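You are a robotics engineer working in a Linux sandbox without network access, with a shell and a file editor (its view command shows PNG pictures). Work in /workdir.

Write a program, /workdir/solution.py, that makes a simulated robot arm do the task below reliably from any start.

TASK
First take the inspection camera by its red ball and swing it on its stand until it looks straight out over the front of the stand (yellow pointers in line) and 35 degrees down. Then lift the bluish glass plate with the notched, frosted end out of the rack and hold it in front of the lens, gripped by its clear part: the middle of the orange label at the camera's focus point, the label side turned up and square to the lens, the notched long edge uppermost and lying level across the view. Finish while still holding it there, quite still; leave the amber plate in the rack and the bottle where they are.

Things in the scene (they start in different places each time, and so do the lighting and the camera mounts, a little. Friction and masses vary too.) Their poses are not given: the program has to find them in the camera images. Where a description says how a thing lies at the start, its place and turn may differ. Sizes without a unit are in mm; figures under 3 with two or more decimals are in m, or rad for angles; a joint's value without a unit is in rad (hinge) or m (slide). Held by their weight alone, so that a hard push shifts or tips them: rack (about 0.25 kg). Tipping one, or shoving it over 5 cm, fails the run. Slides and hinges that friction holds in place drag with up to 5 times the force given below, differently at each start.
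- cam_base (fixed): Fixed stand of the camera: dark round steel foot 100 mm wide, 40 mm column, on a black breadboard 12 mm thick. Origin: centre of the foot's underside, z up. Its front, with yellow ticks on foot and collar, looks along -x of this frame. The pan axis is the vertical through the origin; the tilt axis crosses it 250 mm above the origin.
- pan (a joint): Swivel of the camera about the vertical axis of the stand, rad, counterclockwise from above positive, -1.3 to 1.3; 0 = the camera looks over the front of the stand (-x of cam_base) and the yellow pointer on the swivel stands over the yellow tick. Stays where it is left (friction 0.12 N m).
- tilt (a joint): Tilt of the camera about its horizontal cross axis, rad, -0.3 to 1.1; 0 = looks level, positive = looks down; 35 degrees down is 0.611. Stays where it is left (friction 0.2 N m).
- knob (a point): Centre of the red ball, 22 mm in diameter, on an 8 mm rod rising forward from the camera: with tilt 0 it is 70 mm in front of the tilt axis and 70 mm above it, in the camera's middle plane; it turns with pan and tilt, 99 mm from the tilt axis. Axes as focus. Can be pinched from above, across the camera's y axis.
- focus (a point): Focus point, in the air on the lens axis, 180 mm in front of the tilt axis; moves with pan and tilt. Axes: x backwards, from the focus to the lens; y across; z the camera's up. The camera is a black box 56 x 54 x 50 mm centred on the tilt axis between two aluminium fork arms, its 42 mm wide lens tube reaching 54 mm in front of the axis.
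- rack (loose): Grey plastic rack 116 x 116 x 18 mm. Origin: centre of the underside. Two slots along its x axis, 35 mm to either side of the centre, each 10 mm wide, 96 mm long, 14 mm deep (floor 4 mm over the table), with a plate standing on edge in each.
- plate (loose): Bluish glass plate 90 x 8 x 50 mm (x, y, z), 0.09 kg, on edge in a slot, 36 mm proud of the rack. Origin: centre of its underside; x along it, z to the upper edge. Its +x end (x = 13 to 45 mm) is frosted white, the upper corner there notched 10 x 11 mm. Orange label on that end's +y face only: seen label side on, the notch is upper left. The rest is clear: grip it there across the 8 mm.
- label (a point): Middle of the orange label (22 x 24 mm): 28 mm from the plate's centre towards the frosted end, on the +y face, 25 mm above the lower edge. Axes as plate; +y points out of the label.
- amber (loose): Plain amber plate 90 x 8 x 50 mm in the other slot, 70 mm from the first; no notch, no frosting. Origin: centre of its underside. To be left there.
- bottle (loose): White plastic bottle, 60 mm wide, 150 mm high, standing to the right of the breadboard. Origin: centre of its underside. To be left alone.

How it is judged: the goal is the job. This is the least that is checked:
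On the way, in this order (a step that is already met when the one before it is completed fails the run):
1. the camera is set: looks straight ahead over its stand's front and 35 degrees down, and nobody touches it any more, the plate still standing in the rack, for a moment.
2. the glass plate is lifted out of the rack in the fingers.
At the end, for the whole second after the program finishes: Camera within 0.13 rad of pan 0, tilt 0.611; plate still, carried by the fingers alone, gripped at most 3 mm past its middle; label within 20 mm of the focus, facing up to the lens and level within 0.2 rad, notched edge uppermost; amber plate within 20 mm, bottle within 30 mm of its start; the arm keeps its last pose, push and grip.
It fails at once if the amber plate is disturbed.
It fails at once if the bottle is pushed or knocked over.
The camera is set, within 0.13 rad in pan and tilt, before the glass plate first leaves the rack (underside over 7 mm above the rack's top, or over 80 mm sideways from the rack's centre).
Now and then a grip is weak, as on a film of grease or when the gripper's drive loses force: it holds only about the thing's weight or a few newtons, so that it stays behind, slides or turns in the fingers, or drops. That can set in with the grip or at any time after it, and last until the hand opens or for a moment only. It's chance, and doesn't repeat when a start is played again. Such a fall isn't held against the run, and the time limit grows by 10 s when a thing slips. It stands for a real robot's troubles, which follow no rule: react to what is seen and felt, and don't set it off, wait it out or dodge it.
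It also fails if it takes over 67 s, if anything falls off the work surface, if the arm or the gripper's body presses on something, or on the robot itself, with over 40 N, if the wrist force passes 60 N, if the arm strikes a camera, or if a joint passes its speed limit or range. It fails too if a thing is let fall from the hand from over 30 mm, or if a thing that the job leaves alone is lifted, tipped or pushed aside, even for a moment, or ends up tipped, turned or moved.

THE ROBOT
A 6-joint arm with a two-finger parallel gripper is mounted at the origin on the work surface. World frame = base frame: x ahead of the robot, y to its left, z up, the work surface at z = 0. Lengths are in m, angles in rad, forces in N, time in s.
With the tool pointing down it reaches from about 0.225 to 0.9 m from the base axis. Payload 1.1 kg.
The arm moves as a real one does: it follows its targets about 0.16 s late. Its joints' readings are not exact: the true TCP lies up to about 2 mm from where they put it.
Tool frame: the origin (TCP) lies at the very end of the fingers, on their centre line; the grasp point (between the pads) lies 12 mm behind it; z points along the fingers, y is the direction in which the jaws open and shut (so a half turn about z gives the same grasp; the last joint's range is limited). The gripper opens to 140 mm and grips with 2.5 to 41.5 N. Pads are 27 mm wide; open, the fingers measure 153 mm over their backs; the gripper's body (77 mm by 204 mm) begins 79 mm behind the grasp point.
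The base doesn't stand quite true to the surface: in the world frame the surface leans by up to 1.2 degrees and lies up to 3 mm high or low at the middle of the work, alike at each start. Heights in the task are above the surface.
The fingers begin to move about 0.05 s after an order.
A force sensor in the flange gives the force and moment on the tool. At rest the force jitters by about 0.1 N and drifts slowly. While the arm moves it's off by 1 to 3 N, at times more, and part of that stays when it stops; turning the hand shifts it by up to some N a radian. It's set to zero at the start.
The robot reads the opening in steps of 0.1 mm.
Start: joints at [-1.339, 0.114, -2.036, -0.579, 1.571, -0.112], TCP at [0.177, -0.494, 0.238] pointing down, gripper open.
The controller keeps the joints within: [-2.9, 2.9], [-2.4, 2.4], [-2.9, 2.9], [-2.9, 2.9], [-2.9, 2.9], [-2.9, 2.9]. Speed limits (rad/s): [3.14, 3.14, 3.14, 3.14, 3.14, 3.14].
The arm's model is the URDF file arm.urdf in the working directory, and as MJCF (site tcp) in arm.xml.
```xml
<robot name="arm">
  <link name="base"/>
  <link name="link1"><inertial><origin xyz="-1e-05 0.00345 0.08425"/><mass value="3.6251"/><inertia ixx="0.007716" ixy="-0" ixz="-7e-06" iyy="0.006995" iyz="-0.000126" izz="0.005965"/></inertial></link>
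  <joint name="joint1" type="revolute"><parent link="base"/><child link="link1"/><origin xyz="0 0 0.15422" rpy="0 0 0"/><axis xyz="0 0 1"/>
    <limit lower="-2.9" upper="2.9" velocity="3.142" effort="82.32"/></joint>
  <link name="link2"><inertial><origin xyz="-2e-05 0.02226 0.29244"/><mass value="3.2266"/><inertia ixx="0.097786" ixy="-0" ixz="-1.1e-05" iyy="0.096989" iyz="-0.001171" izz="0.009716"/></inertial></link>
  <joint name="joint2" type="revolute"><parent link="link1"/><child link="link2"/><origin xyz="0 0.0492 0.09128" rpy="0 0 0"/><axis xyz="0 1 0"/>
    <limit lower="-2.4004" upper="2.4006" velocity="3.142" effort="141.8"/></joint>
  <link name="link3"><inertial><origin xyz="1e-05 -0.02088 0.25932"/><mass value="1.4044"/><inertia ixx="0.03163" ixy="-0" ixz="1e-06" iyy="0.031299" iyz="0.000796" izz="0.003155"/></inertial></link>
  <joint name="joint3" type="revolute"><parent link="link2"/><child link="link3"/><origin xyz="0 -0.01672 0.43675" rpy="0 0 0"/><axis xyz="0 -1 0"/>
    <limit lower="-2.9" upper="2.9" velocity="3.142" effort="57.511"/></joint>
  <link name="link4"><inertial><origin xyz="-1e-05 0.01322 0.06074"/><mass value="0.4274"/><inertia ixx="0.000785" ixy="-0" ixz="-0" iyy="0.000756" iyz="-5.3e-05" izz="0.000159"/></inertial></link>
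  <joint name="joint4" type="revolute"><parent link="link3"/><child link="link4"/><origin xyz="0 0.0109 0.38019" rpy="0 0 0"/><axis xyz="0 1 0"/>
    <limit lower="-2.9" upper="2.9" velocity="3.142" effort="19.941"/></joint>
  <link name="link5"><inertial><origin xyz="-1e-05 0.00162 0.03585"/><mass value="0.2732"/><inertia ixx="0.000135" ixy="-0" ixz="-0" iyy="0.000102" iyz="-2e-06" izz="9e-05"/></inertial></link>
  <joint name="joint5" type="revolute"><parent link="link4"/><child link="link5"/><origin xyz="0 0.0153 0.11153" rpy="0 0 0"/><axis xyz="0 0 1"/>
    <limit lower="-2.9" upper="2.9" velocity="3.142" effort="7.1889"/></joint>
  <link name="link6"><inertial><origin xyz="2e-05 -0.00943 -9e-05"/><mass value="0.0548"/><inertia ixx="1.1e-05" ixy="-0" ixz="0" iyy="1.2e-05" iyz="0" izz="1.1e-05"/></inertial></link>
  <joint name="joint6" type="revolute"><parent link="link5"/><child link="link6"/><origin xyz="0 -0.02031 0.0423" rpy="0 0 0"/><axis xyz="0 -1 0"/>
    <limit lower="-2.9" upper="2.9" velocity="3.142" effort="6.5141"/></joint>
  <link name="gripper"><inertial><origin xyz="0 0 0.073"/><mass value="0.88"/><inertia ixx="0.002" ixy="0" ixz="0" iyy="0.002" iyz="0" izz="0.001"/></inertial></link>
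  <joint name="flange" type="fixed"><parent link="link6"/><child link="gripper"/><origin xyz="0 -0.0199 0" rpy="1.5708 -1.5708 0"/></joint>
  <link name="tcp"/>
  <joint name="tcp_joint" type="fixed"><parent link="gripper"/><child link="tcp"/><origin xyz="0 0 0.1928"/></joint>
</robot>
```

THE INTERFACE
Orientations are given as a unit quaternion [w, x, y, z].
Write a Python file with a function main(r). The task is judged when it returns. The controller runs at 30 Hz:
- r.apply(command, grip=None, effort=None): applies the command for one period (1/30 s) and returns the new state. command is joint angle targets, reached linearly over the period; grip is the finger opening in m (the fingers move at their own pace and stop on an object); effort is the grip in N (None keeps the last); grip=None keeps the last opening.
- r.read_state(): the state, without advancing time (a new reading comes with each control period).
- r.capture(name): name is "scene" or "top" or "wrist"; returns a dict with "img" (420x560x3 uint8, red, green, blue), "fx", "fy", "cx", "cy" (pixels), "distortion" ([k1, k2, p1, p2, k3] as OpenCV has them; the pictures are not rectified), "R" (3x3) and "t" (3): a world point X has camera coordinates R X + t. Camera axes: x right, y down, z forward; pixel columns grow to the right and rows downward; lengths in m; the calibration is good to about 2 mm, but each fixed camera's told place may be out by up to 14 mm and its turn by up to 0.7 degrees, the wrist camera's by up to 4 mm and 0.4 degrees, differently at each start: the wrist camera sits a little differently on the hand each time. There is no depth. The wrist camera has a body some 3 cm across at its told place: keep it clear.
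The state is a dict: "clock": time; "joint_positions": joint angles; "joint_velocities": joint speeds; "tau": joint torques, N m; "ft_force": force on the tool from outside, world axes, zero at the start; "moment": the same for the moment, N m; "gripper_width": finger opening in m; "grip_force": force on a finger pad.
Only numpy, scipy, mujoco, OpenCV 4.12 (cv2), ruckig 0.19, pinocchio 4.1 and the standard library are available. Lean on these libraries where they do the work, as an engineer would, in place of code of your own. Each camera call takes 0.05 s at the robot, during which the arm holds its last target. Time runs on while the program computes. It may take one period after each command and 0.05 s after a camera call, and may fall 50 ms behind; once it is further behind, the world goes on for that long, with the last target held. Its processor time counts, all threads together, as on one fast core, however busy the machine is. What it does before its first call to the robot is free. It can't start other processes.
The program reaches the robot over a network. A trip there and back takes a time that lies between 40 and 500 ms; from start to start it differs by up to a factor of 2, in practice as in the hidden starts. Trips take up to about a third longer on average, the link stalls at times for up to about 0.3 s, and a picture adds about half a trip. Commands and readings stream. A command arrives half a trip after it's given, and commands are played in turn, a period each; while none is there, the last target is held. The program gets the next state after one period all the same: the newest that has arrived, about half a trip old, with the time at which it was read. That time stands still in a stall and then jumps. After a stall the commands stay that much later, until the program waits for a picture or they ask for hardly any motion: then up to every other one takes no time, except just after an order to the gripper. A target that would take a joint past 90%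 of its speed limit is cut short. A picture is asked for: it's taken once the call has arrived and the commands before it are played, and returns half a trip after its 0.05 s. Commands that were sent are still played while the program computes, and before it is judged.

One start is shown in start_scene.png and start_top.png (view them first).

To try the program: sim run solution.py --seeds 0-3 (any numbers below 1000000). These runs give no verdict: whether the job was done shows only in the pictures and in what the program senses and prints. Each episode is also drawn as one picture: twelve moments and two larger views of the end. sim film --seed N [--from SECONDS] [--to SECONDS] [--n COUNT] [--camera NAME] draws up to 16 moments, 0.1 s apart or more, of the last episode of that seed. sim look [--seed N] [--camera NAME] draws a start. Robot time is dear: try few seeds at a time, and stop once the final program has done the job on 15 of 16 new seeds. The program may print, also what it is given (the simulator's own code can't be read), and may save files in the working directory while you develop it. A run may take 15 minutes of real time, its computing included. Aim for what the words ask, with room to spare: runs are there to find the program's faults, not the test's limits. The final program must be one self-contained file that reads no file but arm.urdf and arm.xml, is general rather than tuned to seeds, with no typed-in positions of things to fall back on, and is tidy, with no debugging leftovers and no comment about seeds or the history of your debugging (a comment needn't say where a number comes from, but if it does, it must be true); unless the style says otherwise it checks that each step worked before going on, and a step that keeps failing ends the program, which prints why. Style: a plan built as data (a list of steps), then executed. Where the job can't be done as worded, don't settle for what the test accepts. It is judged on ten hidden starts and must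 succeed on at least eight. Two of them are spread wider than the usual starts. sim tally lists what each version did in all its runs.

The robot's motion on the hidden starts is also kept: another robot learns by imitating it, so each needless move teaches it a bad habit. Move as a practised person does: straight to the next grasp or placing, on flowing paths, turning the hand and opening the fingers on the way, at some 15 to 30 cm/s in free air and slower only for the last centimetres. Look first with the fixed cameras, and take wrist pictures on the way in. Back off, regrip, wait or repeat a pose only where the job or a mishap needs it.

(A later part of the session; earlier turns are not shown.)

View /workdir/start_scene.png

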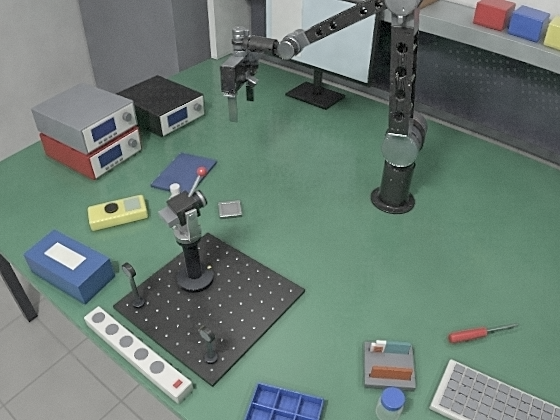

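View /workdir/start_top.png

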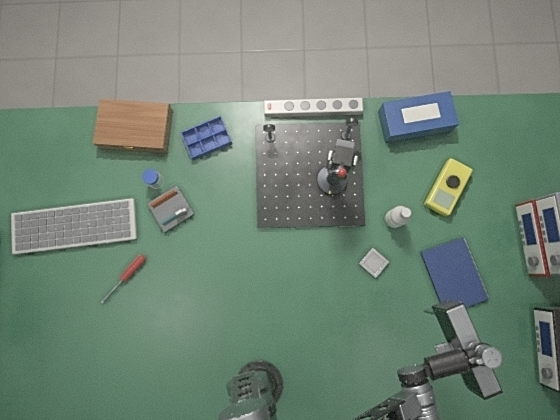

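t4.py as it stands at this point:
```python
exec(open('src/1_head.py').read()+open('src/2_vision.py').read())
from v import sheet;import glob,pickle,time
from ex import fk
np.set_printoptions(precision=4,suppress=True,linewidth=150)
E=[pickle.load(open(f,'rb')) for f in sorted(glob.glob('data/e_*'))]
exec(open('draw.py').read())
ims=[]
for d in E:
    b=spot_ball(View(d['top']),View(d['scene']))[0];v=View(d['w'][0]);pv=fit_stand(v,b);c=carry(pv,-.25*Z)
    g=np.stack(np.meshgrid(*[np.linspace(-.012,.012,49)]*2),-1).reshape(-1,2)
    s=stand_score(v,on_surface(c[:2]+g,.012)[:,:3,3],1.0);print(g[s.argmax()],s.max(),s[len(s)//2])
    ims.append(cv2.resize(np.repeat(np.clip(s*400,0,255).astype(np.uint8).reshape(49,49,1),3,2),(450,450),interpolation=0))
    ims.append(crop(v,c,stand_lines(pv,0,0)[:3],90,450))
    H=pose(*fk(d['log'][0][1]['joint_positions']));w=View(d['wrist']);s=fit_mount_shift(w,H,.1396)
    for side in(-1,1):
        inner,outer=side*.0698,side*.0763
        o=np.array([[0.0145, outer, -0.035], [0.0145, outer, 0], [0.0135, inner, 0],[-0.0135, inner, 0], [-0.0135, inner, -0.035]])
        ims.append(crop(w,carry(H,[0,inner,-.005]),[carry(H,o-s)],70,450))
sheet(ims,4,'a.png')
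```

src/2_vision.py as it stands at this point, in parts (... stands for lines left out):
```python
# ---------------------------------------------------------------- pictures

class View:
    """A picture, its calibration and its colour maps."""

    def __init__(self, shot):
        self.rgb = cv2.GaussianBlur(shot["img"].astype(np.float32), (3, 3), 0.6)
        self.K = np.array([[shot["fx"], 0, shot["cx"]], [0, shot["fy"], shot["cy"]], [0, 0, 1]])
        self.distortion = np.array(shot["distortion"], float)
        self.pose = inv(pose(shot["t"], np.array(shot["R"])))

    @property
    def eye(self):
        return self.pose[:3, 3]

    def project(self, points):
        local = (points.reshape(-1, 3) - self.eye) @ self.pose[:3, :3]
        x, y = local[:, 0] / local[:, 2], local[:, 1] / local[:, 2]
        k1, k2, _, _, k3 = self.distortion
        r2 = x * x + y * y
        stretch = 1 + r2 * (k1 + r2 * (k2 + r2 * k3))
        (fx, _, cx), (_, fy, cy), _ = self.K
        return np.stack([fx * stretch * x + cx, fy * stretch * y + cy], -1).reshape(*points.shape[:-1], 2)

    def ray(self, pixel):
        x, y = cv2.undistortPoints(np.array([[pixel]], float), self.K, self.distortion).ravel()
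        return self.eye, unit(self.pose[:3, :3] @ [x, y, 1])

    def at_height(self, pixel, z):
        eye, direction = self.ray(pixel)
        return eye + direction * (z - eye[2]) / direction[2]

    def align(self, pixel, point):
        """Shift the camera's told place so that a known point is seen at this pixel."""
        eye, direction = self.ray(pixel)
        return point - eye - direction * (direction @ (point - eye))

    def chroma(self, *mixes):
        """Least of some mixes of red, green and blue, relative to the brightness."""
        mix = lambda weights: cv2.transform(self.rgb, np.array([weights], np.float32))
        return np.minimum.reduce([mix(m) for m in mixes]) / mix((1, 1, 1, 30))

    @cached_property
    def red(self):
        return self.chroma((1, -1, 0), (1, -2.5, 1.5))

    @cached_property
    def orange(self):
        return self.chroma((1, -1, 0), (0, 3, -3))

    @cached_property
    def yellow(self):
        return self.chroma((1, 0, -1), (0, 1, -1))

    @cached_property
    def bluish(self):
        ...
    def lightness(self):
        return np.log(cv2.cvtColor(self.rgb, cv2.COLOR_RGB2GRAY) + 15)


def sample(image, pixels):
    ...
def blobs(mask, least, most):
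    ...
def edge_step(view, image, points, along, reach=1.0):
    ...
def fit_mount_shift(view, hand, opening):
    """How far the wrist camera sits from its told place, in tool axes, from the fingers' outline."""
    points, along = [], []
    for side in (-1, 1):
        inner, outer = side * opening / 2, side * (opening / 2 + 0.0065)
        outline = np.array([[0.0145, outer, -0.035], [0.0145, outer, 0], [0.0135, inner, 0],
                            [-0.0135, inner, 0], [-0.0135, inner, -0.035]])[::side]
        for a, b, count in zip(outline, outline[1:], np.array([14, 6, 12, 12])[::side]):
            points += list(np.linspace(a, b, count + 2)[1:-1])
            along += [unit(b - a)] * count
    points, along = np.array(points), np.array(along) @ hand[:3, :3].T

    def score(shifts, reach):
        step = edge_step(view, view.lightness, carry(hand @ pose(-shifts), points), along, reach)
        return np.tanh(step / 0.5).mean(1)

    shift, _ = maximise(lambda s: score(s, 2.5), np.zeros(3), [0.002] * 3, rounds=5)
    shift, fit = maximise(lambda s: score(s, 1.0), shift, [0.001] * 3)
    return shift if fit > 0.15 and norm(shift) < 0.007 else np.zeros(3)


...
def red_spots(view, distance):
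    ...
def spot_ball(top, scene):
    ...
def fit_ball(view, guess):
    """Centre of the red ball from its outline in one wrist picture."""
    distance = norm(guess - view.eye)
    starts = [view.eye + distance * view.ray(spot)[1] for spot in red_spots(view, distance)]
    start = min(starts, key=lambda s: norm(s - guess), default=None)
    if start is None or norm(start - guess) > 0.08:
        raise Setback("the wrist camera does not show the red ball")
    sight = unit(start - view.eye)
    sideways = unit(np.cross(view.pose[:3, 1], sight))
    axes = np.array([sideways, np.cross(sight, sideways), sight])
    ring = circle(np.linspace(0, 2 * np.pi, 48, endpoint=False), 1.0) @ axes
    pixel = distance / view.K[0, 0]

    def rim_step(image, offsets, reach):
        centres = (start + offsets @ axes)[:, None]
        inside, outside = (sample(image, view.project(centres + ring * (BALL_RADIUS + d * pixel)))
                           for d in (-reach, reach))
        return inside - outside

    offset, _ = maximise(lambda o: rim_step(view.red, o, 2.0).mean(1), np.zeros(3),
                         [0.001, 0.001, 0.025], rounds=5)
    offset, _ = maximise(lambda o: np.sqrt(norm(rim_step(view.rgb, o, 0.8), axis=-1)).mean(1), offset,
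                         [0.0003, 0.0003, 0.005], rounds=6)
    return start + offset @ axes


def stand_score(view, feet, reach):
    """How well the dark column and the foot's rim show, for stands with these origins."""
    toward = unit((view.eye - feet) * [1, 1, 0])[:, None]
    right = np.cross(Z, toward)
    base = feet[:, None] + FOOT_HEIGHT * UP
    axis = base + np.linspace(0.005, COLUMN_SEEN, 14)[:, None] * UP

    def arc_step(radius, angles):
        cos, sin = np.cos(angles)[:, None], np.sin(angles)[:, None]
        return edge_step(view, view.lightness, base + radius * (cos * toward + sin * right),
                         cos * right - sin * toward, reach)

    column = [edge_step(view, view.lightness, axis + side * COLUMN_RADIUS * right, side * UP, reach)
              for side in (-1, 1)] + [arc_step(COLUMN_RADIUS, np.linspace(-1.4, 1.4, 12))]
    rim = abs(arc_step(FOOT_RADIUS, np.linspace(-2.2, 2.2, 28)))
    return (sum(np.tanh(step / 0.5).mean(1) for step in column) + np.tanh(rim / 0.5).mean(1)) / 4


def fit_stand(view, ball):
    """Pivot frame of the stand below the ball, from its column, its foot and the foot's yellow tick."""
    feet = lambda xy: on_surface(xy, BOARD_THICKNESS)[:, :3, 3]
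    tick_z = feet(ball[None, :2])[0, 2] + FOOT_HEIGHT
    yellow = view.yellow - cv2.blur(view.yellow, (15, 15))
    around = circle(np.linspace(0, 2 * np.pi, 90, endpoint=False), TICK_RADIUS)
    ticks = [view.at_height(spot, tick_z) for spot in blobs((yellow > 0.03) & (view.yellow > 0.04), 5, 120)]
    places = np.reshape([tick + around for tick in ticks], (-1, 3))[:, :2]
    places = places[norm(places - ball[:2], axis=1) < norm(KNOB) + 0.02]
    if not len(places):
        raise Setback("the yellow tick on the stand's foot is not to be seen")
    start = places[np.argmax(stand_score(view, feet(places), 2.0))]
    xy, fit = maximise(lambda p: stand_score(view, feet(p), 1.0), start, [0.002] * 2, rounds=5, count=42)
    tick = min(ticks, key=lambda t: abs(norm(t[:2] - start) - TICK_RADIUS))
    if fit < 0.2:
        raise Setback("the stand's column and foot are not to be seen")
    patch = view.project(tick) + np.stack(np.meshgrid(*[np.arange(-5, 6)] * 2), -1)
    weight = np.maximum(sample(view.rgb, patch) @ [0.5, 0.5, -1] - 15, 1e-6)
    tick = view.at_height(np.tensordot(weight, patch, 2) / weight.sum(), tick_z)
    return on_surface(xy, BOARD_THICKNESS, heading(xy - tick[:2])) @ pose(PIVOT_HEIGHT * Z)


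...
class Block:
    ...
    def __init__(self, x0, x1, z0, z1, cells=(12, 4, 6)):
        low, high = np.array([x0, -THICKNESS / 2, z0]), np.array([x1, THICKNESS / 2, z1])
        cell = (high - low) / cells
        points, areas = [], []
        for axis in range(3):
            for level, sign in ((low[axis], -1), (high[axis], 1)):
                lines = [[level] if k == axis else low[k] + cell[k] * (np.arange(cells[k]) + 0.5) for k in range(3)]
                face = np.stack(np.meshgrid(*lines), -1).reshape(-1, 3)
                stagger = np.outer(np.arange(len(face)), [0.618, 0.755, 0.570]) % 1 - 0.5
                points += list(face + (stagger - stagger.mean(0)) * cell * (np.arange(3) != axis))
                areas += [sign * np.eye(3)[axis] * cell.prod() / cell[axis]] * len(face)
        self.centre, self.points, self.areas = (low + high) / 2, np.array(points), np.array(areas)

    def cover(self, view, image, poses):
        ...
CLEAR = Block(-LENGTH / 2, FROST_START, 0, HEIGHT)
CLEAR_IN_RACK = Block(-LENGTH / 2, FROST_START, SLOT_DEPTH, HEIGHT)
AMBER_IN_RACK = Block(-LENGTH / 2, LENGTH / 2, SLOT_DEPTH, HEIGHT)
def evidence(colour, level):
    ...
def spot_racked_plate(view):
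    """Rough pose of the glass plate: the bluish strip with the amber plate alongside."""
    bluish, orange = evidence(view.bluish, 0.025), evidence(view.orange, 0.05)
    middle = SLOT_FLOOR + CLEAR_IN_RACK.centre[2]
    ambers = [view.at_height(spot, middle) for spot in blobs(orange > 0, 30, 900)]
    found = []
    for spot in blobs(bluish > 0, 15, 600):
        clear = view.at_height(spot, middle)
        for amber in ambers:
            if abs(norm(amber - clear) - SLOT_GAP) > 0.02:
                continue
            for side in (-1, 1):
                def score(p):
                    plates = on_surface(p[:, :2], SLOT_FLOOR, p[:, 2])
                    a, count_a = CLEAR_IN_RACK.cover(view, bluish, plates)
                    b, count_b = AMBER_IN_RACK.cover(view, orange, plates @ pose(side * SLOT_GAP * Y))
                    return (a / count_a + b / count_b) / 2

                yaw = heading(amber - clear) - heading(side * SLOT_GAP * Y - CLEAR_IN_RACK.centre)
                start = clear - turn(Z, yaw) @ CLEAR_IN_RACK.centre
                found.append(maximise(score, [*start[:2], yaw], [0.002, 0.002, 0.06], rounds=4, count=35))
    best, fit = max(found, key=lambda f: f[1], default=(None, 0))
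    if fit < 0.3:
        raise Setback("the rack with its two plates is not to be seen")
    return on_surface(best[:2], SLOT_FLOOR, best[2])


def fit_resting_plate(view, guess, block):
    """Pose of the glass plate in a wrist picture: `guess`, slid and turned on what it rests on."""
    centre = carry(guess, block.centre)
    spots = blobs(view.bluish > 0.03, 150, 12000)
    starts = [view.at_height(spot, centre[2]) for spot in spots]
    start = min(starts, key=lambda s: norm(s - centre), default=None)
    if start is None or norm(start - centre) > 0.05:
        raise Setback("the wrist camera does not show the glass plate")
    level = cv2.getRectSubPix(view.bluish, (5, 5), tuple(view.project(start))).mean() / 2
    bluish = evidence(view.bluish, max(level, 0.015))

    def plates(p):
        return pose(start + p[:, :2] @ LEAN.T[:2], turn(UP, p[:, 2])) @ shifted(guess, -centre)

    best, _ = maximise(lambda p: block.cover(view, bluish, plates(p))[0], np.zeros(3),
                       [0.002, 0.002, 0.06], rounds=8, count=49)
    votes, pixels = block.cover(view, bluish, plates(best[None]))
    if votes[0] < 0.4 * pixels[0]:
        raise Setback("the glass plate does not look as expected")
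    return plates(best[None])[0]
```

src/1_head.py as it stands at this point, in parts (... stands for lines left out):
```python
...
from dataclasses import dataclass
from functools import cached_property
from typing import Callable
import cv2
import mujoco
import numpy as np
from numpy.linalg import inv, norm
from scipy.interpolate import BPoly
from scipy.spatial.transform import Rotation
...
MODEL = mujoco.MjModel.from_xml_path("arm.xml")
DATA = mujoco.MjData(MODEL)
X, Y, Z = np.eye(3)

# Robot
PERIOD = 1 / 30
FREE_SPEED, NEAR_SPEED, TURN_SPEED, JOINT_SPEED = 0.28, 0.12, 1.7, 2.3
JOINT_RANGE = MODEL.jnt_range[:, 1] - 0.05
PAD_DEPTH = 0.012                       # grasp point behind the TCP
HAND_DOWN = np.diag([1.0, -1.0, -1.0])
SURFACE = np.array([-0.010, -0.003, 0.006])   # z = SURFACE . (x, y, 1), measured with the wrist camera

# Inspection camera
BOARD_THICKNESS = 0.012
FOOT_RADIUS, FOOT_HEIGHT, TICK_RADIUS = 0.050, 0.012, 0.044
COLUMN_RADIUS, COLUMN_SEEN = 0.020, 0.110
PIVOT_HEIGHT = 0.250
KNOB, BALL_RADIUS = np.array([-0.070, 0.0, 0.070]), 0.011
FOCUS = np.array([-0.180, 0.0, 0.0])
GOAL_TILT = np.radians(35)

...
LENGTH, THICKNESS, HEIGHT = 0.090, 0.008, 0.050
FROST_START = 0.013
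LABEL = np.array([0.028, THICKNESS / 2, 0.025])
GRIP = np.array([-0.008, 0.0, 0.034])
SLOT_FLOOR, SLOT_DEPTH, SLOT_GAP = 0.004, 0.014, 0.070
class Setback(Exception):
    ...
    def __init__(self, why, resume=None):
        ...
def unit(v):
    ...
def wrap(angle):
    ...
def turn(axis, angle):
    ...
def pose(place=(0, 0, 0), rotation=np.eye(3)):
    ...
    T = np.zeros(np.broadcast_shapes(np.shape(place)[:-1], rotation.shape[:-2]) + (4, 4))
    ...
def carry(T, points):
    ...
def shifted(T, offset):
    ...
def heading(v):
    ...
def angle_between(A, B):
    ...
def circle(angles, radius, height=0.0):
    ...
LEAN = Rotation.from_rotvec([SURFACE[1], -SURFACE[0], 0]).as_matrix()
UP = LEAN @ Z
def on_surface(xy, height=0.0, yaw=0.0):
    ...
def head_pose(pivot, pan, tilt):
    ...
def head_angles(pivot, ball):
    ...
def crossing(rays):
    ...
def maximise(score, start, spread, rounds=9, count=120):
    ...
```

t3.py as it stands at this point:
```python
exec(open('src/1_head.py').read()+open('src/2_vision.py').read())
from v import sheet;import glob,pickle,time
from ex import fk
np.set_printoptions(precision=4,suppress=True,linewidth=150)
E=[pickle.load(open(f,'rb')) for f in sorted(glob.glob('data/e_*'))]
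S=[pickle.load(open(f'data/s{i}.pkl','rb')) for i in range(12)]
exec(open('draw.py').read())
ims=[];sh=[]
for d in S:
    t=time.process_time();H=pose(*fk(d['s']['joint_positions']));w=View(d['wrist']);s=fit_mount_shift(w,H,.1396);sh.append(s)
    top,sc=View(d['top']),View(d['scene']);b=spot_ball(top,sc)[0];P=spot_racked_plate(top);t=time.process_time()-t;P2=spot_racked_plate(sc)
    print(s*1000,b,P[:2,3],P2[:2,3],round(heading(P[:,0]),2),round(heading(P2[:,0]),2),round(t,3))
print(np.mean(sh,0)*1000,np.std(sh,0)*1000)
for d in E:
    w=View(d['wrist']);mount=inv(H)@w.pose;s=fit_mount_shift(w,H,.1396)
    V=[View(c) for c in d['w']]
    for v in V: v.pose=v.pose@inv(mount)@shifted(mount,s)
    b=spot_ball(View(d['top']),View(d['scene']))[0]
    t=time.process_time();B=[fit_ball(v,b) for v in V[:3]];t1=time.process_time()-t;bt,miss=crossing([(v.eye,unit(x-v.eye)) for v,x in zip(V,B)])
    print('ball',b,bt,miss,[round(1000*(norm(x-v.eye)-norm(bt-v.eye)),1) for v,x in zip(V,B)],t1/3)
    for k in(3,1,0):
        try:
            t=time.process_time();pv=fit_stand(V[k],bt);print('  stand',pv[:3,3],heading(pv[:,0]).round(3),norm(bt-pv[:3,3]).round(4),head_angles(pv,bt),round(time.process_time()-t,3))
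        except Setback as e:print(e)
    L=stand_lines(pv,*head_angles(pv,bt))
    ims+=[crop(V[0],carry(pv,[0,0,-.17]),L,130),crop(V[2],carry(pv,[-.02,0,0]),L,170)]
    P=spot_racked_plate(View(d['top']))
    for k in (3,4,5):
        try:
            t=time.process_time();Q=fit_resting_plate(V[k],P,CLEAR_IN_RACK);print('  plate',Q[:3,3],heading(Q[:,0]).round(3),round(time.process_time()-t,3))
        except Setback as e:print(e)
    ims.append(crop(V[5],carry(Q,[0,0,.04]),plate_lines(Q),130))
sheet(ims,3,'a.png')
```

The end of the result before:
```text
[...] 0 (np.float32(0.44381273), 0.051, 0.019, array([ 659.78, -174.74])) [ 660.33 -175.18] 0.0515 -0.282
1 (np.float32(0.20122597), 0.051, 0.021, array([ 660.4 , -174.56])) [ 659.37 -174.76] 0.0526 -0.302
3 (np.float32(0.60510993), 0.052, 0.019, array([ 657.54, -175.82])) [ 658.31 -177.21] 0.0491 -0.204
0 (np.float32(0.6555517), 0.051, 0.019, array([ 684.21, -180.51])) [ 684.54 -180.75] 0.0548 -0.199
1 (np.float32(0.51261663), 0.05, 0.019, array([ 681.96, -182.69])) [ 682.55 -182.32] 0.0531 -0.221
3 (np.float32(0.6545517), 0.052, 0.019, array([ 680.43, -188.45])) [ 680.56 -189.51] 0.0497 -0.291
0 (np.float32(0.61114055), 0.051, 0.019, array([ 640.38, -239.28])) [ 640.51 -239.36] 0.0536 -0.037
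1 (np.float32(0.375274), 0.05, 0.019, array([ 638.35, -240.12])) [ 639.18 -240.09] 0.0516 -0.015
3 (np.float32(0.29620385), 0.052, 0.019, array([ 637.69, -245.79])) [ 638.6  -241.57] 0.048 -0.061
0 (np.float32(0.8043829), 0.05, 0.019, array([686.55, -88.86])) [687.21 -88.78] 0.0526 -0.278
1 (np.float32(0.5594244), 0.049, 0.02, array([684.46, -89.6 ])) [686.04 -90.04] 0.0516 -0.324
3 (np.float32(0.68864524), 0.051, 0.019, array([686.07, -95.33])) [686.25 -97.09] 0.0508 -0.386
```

```bash
cd /workdir; python - <<'E'
s=open('src/2_vision.py').read()
def rep(a,b):
    global s
    assert a in s,a
    s=s.replace(a,b)
rep('''        self.rgb = cv2.GaussianBlur(shot["img"].astype(np.float32), (3, 3), 0.6)
''','''        self.rgb = white_balanced(cv2.GaussianBlur(shot["img"].astype(np.float32), (3, 3), 0.6))
''')
rep('''class View:''','''def white_balanced(rgb):
    """The picture with the light's tint, taken from its nearly grey pixels, removed."""
    pixels = rgb[::3, ::3].reshape(-1, 3) + 1
    total = pixels.sum(1)
    tints = pixels / total[:, None]
    grey = (abs(tints @ [-1, 2, -1]) < 0.025) & (abs(tints @ [1, 0, -1]) < 0.05) & (total > 180) & (total < 700)
    if grey.sum() < 100:
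        return rgb
    return cv2.transform(rgb, np.diag(1 / (3 * np.median(tints[grey], axis=0))))


class View:''')
rep('''np.log(cv2.cvtColor(self.rgb, cv2.COLOR_RGB2GRAY) + 15)''','cv2.cvtColor(self.rgb, cv2.COLOR_RGB2GRAY)')
s=s.replace('lightness','grey')
rep('''[[0.0145, outer, -0.035], [0.0145, outer, 0], [0.0135, inner, 0],
                            [-0.0135, inner, 0], [-0.0135, inner, -0.035]]''','''[[0.0135, outer, -0.025], [0.0135, outer, 0], [0.0125, inner, -0.001],
                            [-0.0125, inner, -0.001], [-0.0125, inner, -0.035]]''')
rep('[14, 6, 12, 12]','[12, 4, 12, 14]')
rep('return np.tanh(step / 0.5).mean(1)','return np.tanh(step / 70).mean(1)')
rep('''    rim = abs(arc_step(FOOT_RADIUS, np.linspace(-2.2, 2.2, 28)))
    return (sum(np.tanh(step / 0.5).mean(1) for step in column) + np.tanh(rim / 0.5).mean(1)) / 4''','''    rim = -arc_step(FOOT_RADIUS, np.linspace(-1.5, 1.5, 28))
    return sum(np.tanh(step / 50).mean(1) for step in column + [rim]) / 4''')
rep("start, [0.002] * 2, rounds=5, count=42)","start, [0.004] * 2, rounds=7)")
rep("if fit < 0.2:","if fit < 0.12:")
rep("[0.001, 0.001, 0.025], rounds=5)","[0.001, 0.001, 0.025], rounds=7)")
rep("[0.0003, 0.0003, 0.005], rounds=6)","[0.0003, 0.0003, 0.005])")
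rep("rounds=4, count=35","rounds=5, count=48")
open('src/2_vision.py','w').write(s)
s=open('t5.py').read()
s=s[:s.index('def fs')]+'''A=np.array([fit_mount_shift(View(d['wrist']),H,.1396) for d in S])*1000;print(A.T,A.mean(0))
'''+s[s.index("for d in E:\n    b=spot"):]
open('t5.py','w').write(s)
E
sed -i 's/0.050, 0.012, 0.044/0.050, 0.012, 0.049/' src/1_head.py
sed -i 's/o=np.array(\[\[0.0145.*/o=np.array([[0.0135, outer, -0.025], [0.0135, outer, 0], [0.0125, inner, -0.001],[-0.0125, inner, -0.001], [-0.0125, inner, -0.035]])/' t4.py
python t5.py; python t3.py | tail -n +14; python t4.py
```

View /workdir/a.png

```text
[[ 1.66  1.1   2.42 -0.65 -0.95 -3.24 -0.25 -0.2   0.13 -0.63  1.95  2.62]
 [-1.26  2.54 -0.72 -0.21 -0.34 -1.02 -1.39  0.75  1.36 -1.81  2.42 -1.46]
 [ 2.37  1.53  0.33  2.69 -1.98 -1.02  4.04  1.97  1.69  1.77 -0.85 -0.54]] [ 0.33 -0.1   1.  ]
0 (np.float32(0.39868212), 0.05, 0.019, array([ 659.55, -174.66])) [ 659.94 -175.12] 0.0505 -0.186
1 (np.float32(0.21641773), 0.05, 0.021, array([ 659.75, -174.41])) [ 659.32 -174.8 ] 0.0188 -2.43
3 (np.float32(0.5035788), 0.052, 0.019, array([ 657.6 , -176.19])) [ 658.16 -176.26] 0.0479 -0.377
0 (np.float32(0.6153555), 0.051, 0.019, array([ 684.18, -180.56])) [ 684.15 -180.79] 0.0546 -0.206
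1 (np.float32(0.5390998), 0.05, 0.019, array([ 682.06, -182.6 ])) [ 682.85 -182.46] 0.0535 -0.234
3 (np.float32(0.5200012), 0.051, 0.019, array([ 680.43, -187.31])) [ 680.63 -187.1 ] 0.0503 -0.183
0 (np.float32(0.55691826), 0.051, 0.019, array([ 640.34, -239.22])) [ 640.25 -239.31] 0.0538 -0.03
1 (np.float32(0.38723013), 0.05, 0.019, array([ 638.48, -240.63])) [ 639.16 -240.38] 0.0525 0.004
3 (np.float32(0.2103504), 0.052, 0.019, array([ 636.6 , -245.85])) [ 636.8  -242.64] 0.0465 -0.081
0 (np.float32(0.7077513), 0.049, 0.019, array([685.81, -89.19])) [687.17 -88.81] 0.0712 -2.522
1 (np.float32(0.51191807), 0.049, 0.02, array([684.32, -89.64])) [685.5 -89.9] 0.052 -0.323
3 (np.float32(0.5615309), 0.052, 0.019, array([686.03, -95.77])) [685.72 -94.08] 0.0504 -0.29
[0. 0.] 0.3297863 0.3297863
[0. 0.] 0.54250854 0.54250854
[0. 0.] 0.46486706 0.46486706
[0. 0.] 0.70284355 0.70284355
Traceback (most recent call last):
  File "/workdir/t3.py", line 11, in <module>
    top,sc=View(d['top']),View(d['scene']);b=spot_ball(top,sc)[0];P=spot_racked_plate(top);t=time.process_time()-t;P2=spot_racked_plate(sc)
                                                                    ~~~~~~~~~~~~~~~~~^^^^^
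  File "<string>", line 402, in spot_racked_plate
Setback: the rack with its two plates is not to be seen
```

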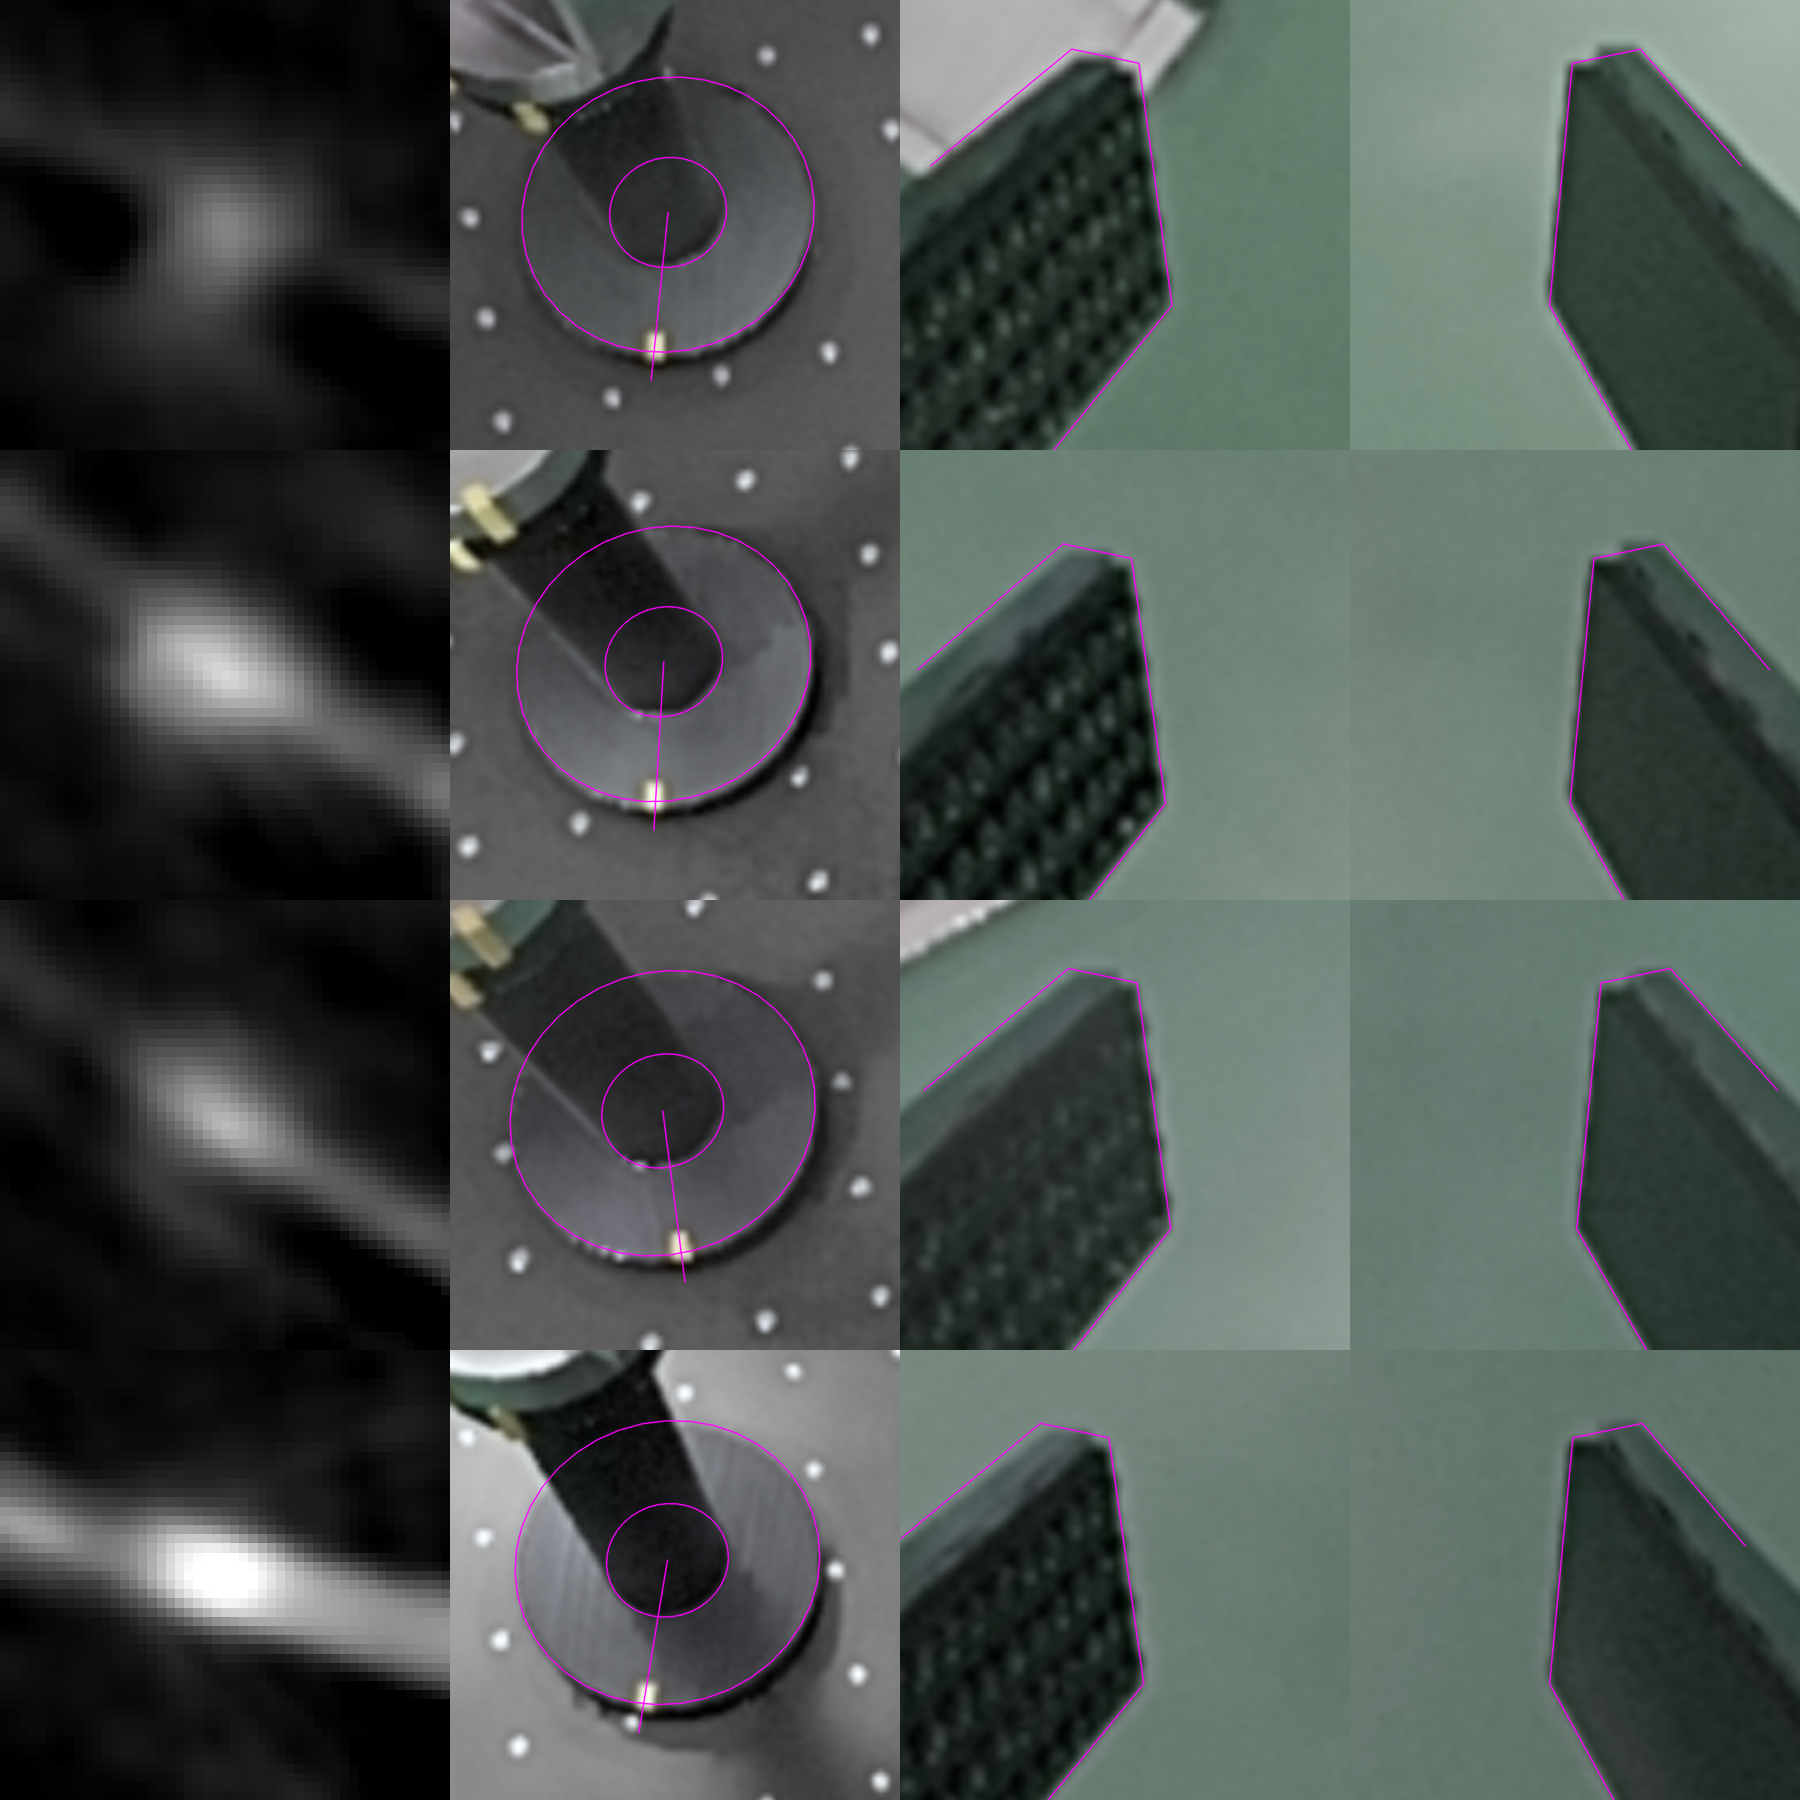

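```bash
cd /workdir; cat > ed.py <<'E'
class F:
    def __init__(s,f): s.f=f; s.s=open(f).read()
    def rep(s,a,b):
        assert s.s.count(a)==1,(s.s.count(a),a); s.s=s.s.replace(a,b); open(s.f,'w').write(s.s)
    def span(s,a,z,b):
        i=s.s.index(a); j=s.s.index(z,i) if z else len(s.s); s.s=s.s[:i]+b+s.s[j:]; open(s.f,'w').write(s.s)
E
python - <<'E'
from ed import F
f=F('src/2_vision.py')
f.span('def white_balanced','class View:','')
f.rep('''        self.rgb = white_balanced(cv2.GaussianBlur(shot["img"].astype(np.float32), (3, 3), 0.6))
''','')
f.rep('''np.array(shot["R"])))
''','''np.array(shot["R"])))
        self.rgb = self.white_balanced(cv2.GaussianBlur(shot["img"].astype(np.float32), (3, 3), 0.6))

    def white_balanced(self, rgb):
        """The picture without the light's tint, judged by the grey things within the arm's reach."""
        rows, columns = np.mgrid[:rgb.shape[0]:4, :rgb.shape[1]:4].reshape(2, -1)
        rays = np.c_[columns, rows, np.ones_like(rows)] @ (self.pose[:3, :3] @ inv(self.K)).T
        near = norm(self.eye - rays * self.eye[2] / rays[:, 2:], axis=1) < REACH
        total = rgb[rows, columns].sum(1) + 1
        tints = rgb[rows, columns] / total[:, None]
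        grey = near & (abs(tints @ [-1, 2, -1]) < 0.025) & (abs(tints @ [1, 0, -1]) < 0.05) & (abs(total - 440) < 260)
        if grey.sum() < 60:
            return rgb
        return cv2.transform(rgb, np.diag(1 / (3 * np.median(tints[grey], axis=0))))
''')
f.span('    def align(','    def chroma','''    def miss(self, pixel, point):
        """The shift of the camera that would bring a point to this pixel."""
        eye, direction = self.ray(pixel)
        return point - eye - direction * (direction @ (point - eye))

''')
f.rep('''    @cached_property
    def yellow(self):
        return self.chroma((1, 0, -1), (0, 1, -1))

''','')
f.span('def fit_stand(','# ------','''def fit_foot(view, centre, radius):
    """Place (x, y) of the stand, sought within a radius of a point."""
    def score(places, reach):
        return stand_score(view, on_surface(places, BOARD_THICKNESS)[:, :3, 3], reach)

    grid = np.mgrid[-radius:radius:0.005, -radius:radius:0.005].reshape(2, -1).T
    places = centre[:2] + grid[norm(grid, axis=1) < radius]
    place, fit = maximise(lambda p: score(p, 1.0), places[np.argmax(score(places, 2.0))], [0.004] * 2, 7, 64)
    if fit < 0.12:
        raise Setback("the stand's column and foot are not to be seen")
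    return place


def fit_stand(view, guess):
    """Pivot frame of the stand in a wrist picture: above its foot, facing over the foot's yellow tick."""
    place = fit_foot(view, guess, 0.06)
    yaws = np.arange(-np.pi / 2, np.pi / 2, 0.01) + heading(place - view.eye[:2])
    ring = np.array([circle(yaws + np.pi, TICK_RADIUS + d, FOOT_HEIGHT) for d in (-0.003, 0, 0.003)])
    colours = sample(view.rgb, view.project(carry(on_surface(place, BOARD_THICKNESS), ring))).mean(0)
    yellow = colours[:, :2].min(1) - colours[:, 2]
    if yellow.max() - np.median(yellow) < 10:
        raise Setback("the yellow tick on the stand's foot is not to be seen")
    near = abs(yaws - yaws[yellow.argmax()]) < 0.15
    glow = colours[near, 0] + yellow[near]
    yaw = np.average(yaws[near], weights=np.maximum(glow - glow.mean(), 0))
    return on_surface(place, BOARD_THICKNESS, yaw) @ pose(PIVOT_HEIGHT * Z)


''')
f.rep('''        self.centre, self.points, self.areas = (low + high) / 2, np.array(points), np.array(areas)
''','''        self.centre, self.half = (low + high) / 2, (high - low) / 2
        self.points, self.areas = np.array(points), np.array(areas)

    def edges(self, eye):
        """Points along the edges that show from `eye` (in the plate's frame), and the edges' directions."""
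        points, along = [], []
        for axis in range(3):
            direction = np.eye(3)[axis]
            stretch = np.linspace(-0.9, 0.9, max(6, int(self.half[axis] / 0.0015))) * self.half[axis]
            for sides in ((-1, -1), (-1, 1), (1, -1), (1, 1)):
                outward = np.insert(sides, axis, 0)
                middle = self.centre + outward * self.half
                if (outward * (eye - middle)).max() > 0:
                    points += list(middle + np.outer(stretch, direction))
                    along += [direction] * len(stretch)
        return np.array(points), np.array(along)

    def match(self, view, image, poses):
        """How well the block fills the patch that `image` votes for, and its edges lie on edges."""
        votes, pixels = self.cover(view, image, poses)
        points, along = self.edges(carry(inv(poses[0]), view.eye))
        step = edge_step(view, view.rgb, carry(poses, points), along @ np.swapaxes(poses[:, :3, :3], 1, 2))
        return votes / pixels[0] + 2 * np.tanh(norm(step, axis=-1) / 80).mean(1)
''')
f.rep('''    best, _ = maximise(lambda p: block.cover(view, bluish, plates(p))[0], np.zeros(3),
                       [0.002, 0.002, 0.06], rounds=8, count=49)''','''    best, _ = maximise(lambda p: block.match(view, bluish, plates(p)), np.zeros(3), [0.002, 0.002, 0.06], 9, 80)''')
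f=F('src/1_head.py')
f.rep('0.050, 0.012, 0.049','0.050, 0.012, 0.047')
f.rep('PAD_DEPTH = ','REACH = 0.85\nPAD_DEPTH = ')
f=F('t3.py')
f.rep('pv=fit_stand(V[k],bt)',"pv=fit_stand(V[k],fit_foot(View(d['scene']),b,.13))")
f.rep('print(s*1000,b,','ft=fit_foot(sc,b,.13);print(b,ft,norm(np.r_[ft,.262]-b).round(3),stand_score(sc,on_surface(ft[None],.012)[:,:3,3],1),')
E
python t3.py
```

View /workdir/a.png

```text
[ 0.609  -0.1907  0.3384] [ 0.6672 -0.1883] 0.096 [0.4861] [0.5704 0.127 ] [0.5431 0.1249] 2.69 2.7 0.064
[ 0.5881 -0.162   0.3125] [ 0.6718 -0.1644] 0.098 [0.5779] [0.4566 0.2299] [0.481  0.2105] 1.15 1.08 0.044
[ 0.5496 -0.0951  0.321 ] [ 0.6152 -0.0752] 0.091 [0.5629] [0.4277 0.1863] [0.4158 0.1961] 1.07 1.07 0.038
[ 0.5705 -0.1181  0.3069] [ 0.6518 -0.0938] 0.096 [0.4657] [0.5348 0.119 ] [0.5358 0.1299] -0.12 -0.11 0.039
[ 0.6072 -0.123   0.3412] [ 0.645  -0.1829] 0.106 [0.6345] [0.6165 0.2464] [0.6107 0.2459] 1.48 1.48 0.037
[ 0.5952 -0.1558  0.3337] [ 0.6238 -0.2332] 0.109 [0.6081] [0.5862 0.1703] [0.584  0.1631] 3.11 -3.11 0.036
[ 0.5825 -0.3286  0.3324] [ 0.6329 -0.2868] 0.096 [0.5762] [0.5878 0.1812] [0.5993 0.1862] -3.07 -3.07 0.035
[ 0.6185 -0.0311  0.316 ] [ 0.6723 -0.084 ] 0.093 [0.4043] [0.5188 0.3182] [0.5025 0.3317] -0.2 -0.14 0.036
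[ 0.5983 -0.1514  0.3104] [ 0.6805 -0.1711] 0.097 [0.7031] [0.6326 0.2376] [0.6418 0.2429] -0.31 -0.24 0.056
[ 0.5663 -0.2542  0.3194] [ 0.6322 -0.2288] 0.091 [0.6015] [0.5036 0.3015] [0.4785 0.3076] -0.39 -0.3 0.035
[ 0.6083 -0.1084  0.3312] [ 0.6674 -0.1249] 0.092 [0.5426] [0.5155 0.185 ] [0.5189 0.1957] 2.87 2.89 0.038
[ 0.5489 -0.1232  0.3099] [ 0.5888 -0.2079] 0.105 [0.7849] [0.4225 0.1701] [0.4279 0.1551] 0.77 0.69 0.038
[ 0.3309 -0.0934  1.0119] [1.6179 1.448  1.7194]
ball [ 0.6072 -0.123   0.3412] [ 0.6161 -0.1232  0.3342] 0.00023833600374719585 [np.float64(3.3), np.float64(-6.2), np.float64(-2.3)] 0.009806329999999974
  stand [ 0.6597 -0.1772  0.2619] -0.285 0.1002 [-0.598  -0.0163] 0.043
the yellow tick on the stand's foot is not to be seen
  stand [ 0.6613 -0.1733  0.2619] -0.263 0.0989 [-0.5647 -0.0301] 0.039
  plate [0.6227 0.249  0.0031] 1.513 0.027
  plate [0.6231 0.2492 0.0031] 1.507 0.026
  plate [0.6232 0.2493 0.0031] 1.497 0.022
ball [ 0.609  -0.1907  0.3384] [ 0.607  -0.1975  0.3186] 0.0004657290474442303 [np.float64(-4.7), np.float64(-3.2), np.float64(3.7)] 0.011643559999999997
  stand [ 0.684  -0.183   0.2617] -0.253 0.0968 [0.4389 0.1676] 0.042
  stand [ 0.6876 -0.1807  0.2617] -0.236 0.1 [0.442  0.1904] 0.041
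  stand [ 0.689  -0.1797  0.2617] -0.223 0.1014 [0.4371 0.1995] 0.038
  plate [0.5576 0.1271 0.0039] 2.688 0.021
  plate [0.5588 0.1267 0.0039] 2.673 0.021
the glass plate does not look as expected
ball [ 0.5663 -0.2542  0.3194] [ 0.5589 -0.2678  0.312 ] 0.00024160529048843673 [np.float64(-2.5), np.float64(-5.0), np.float64(8.0)] 0.010766506666666675
  stand [ 0.6375 -0.2392  0.2624] -0.012 0.0973 [0.3607 0.2602] 0.04
  stand [ 0.6416 -0.2381  0.2623] -0.043 0.1009 [0.3877 0.2808] 0.04
  stand [ 0.6425 -0.2375  0.2623] -0.037 0.1019 [0.3837 0.2861] 0.041
  plate [0.4889 0.294  0.004 ] -0.374 0.024
  plate [0.4884 0.2937 0.004 ] -0.391 0.021
  plate [0.4882 0.2937 0.004 ] -0.388 0.021
ball [ 0.6185 -0.0311  0.316 ] [ 0.6237 -0.0349  0.3101] 0.00046168291455718263 [np.float64(3.2), np.float64(4.1), np.float64(3.3)] 0.009796173333333305
  stand [ 0.6881 -0.0934  0.2614] -0.348 0.0997 [-0.3846  0.2803] 0.035
  stand [ 0.6887 -0.0899  0.2614] -0.331 0.098 [-0.3662  0.2708] 0.035
  stand [ 0.6894 -0.0892  0.2614] -0.322 0.0981 [-0.3633  0.2714] 0.037
  plate [0.5203 0.3189 0.0038] -0.164 0.019
  plate [0.5204 0.3196 0.0038] -0.18 0.022
  plate [0.5205 0.3195 0.0038] -0.194 0.019
```

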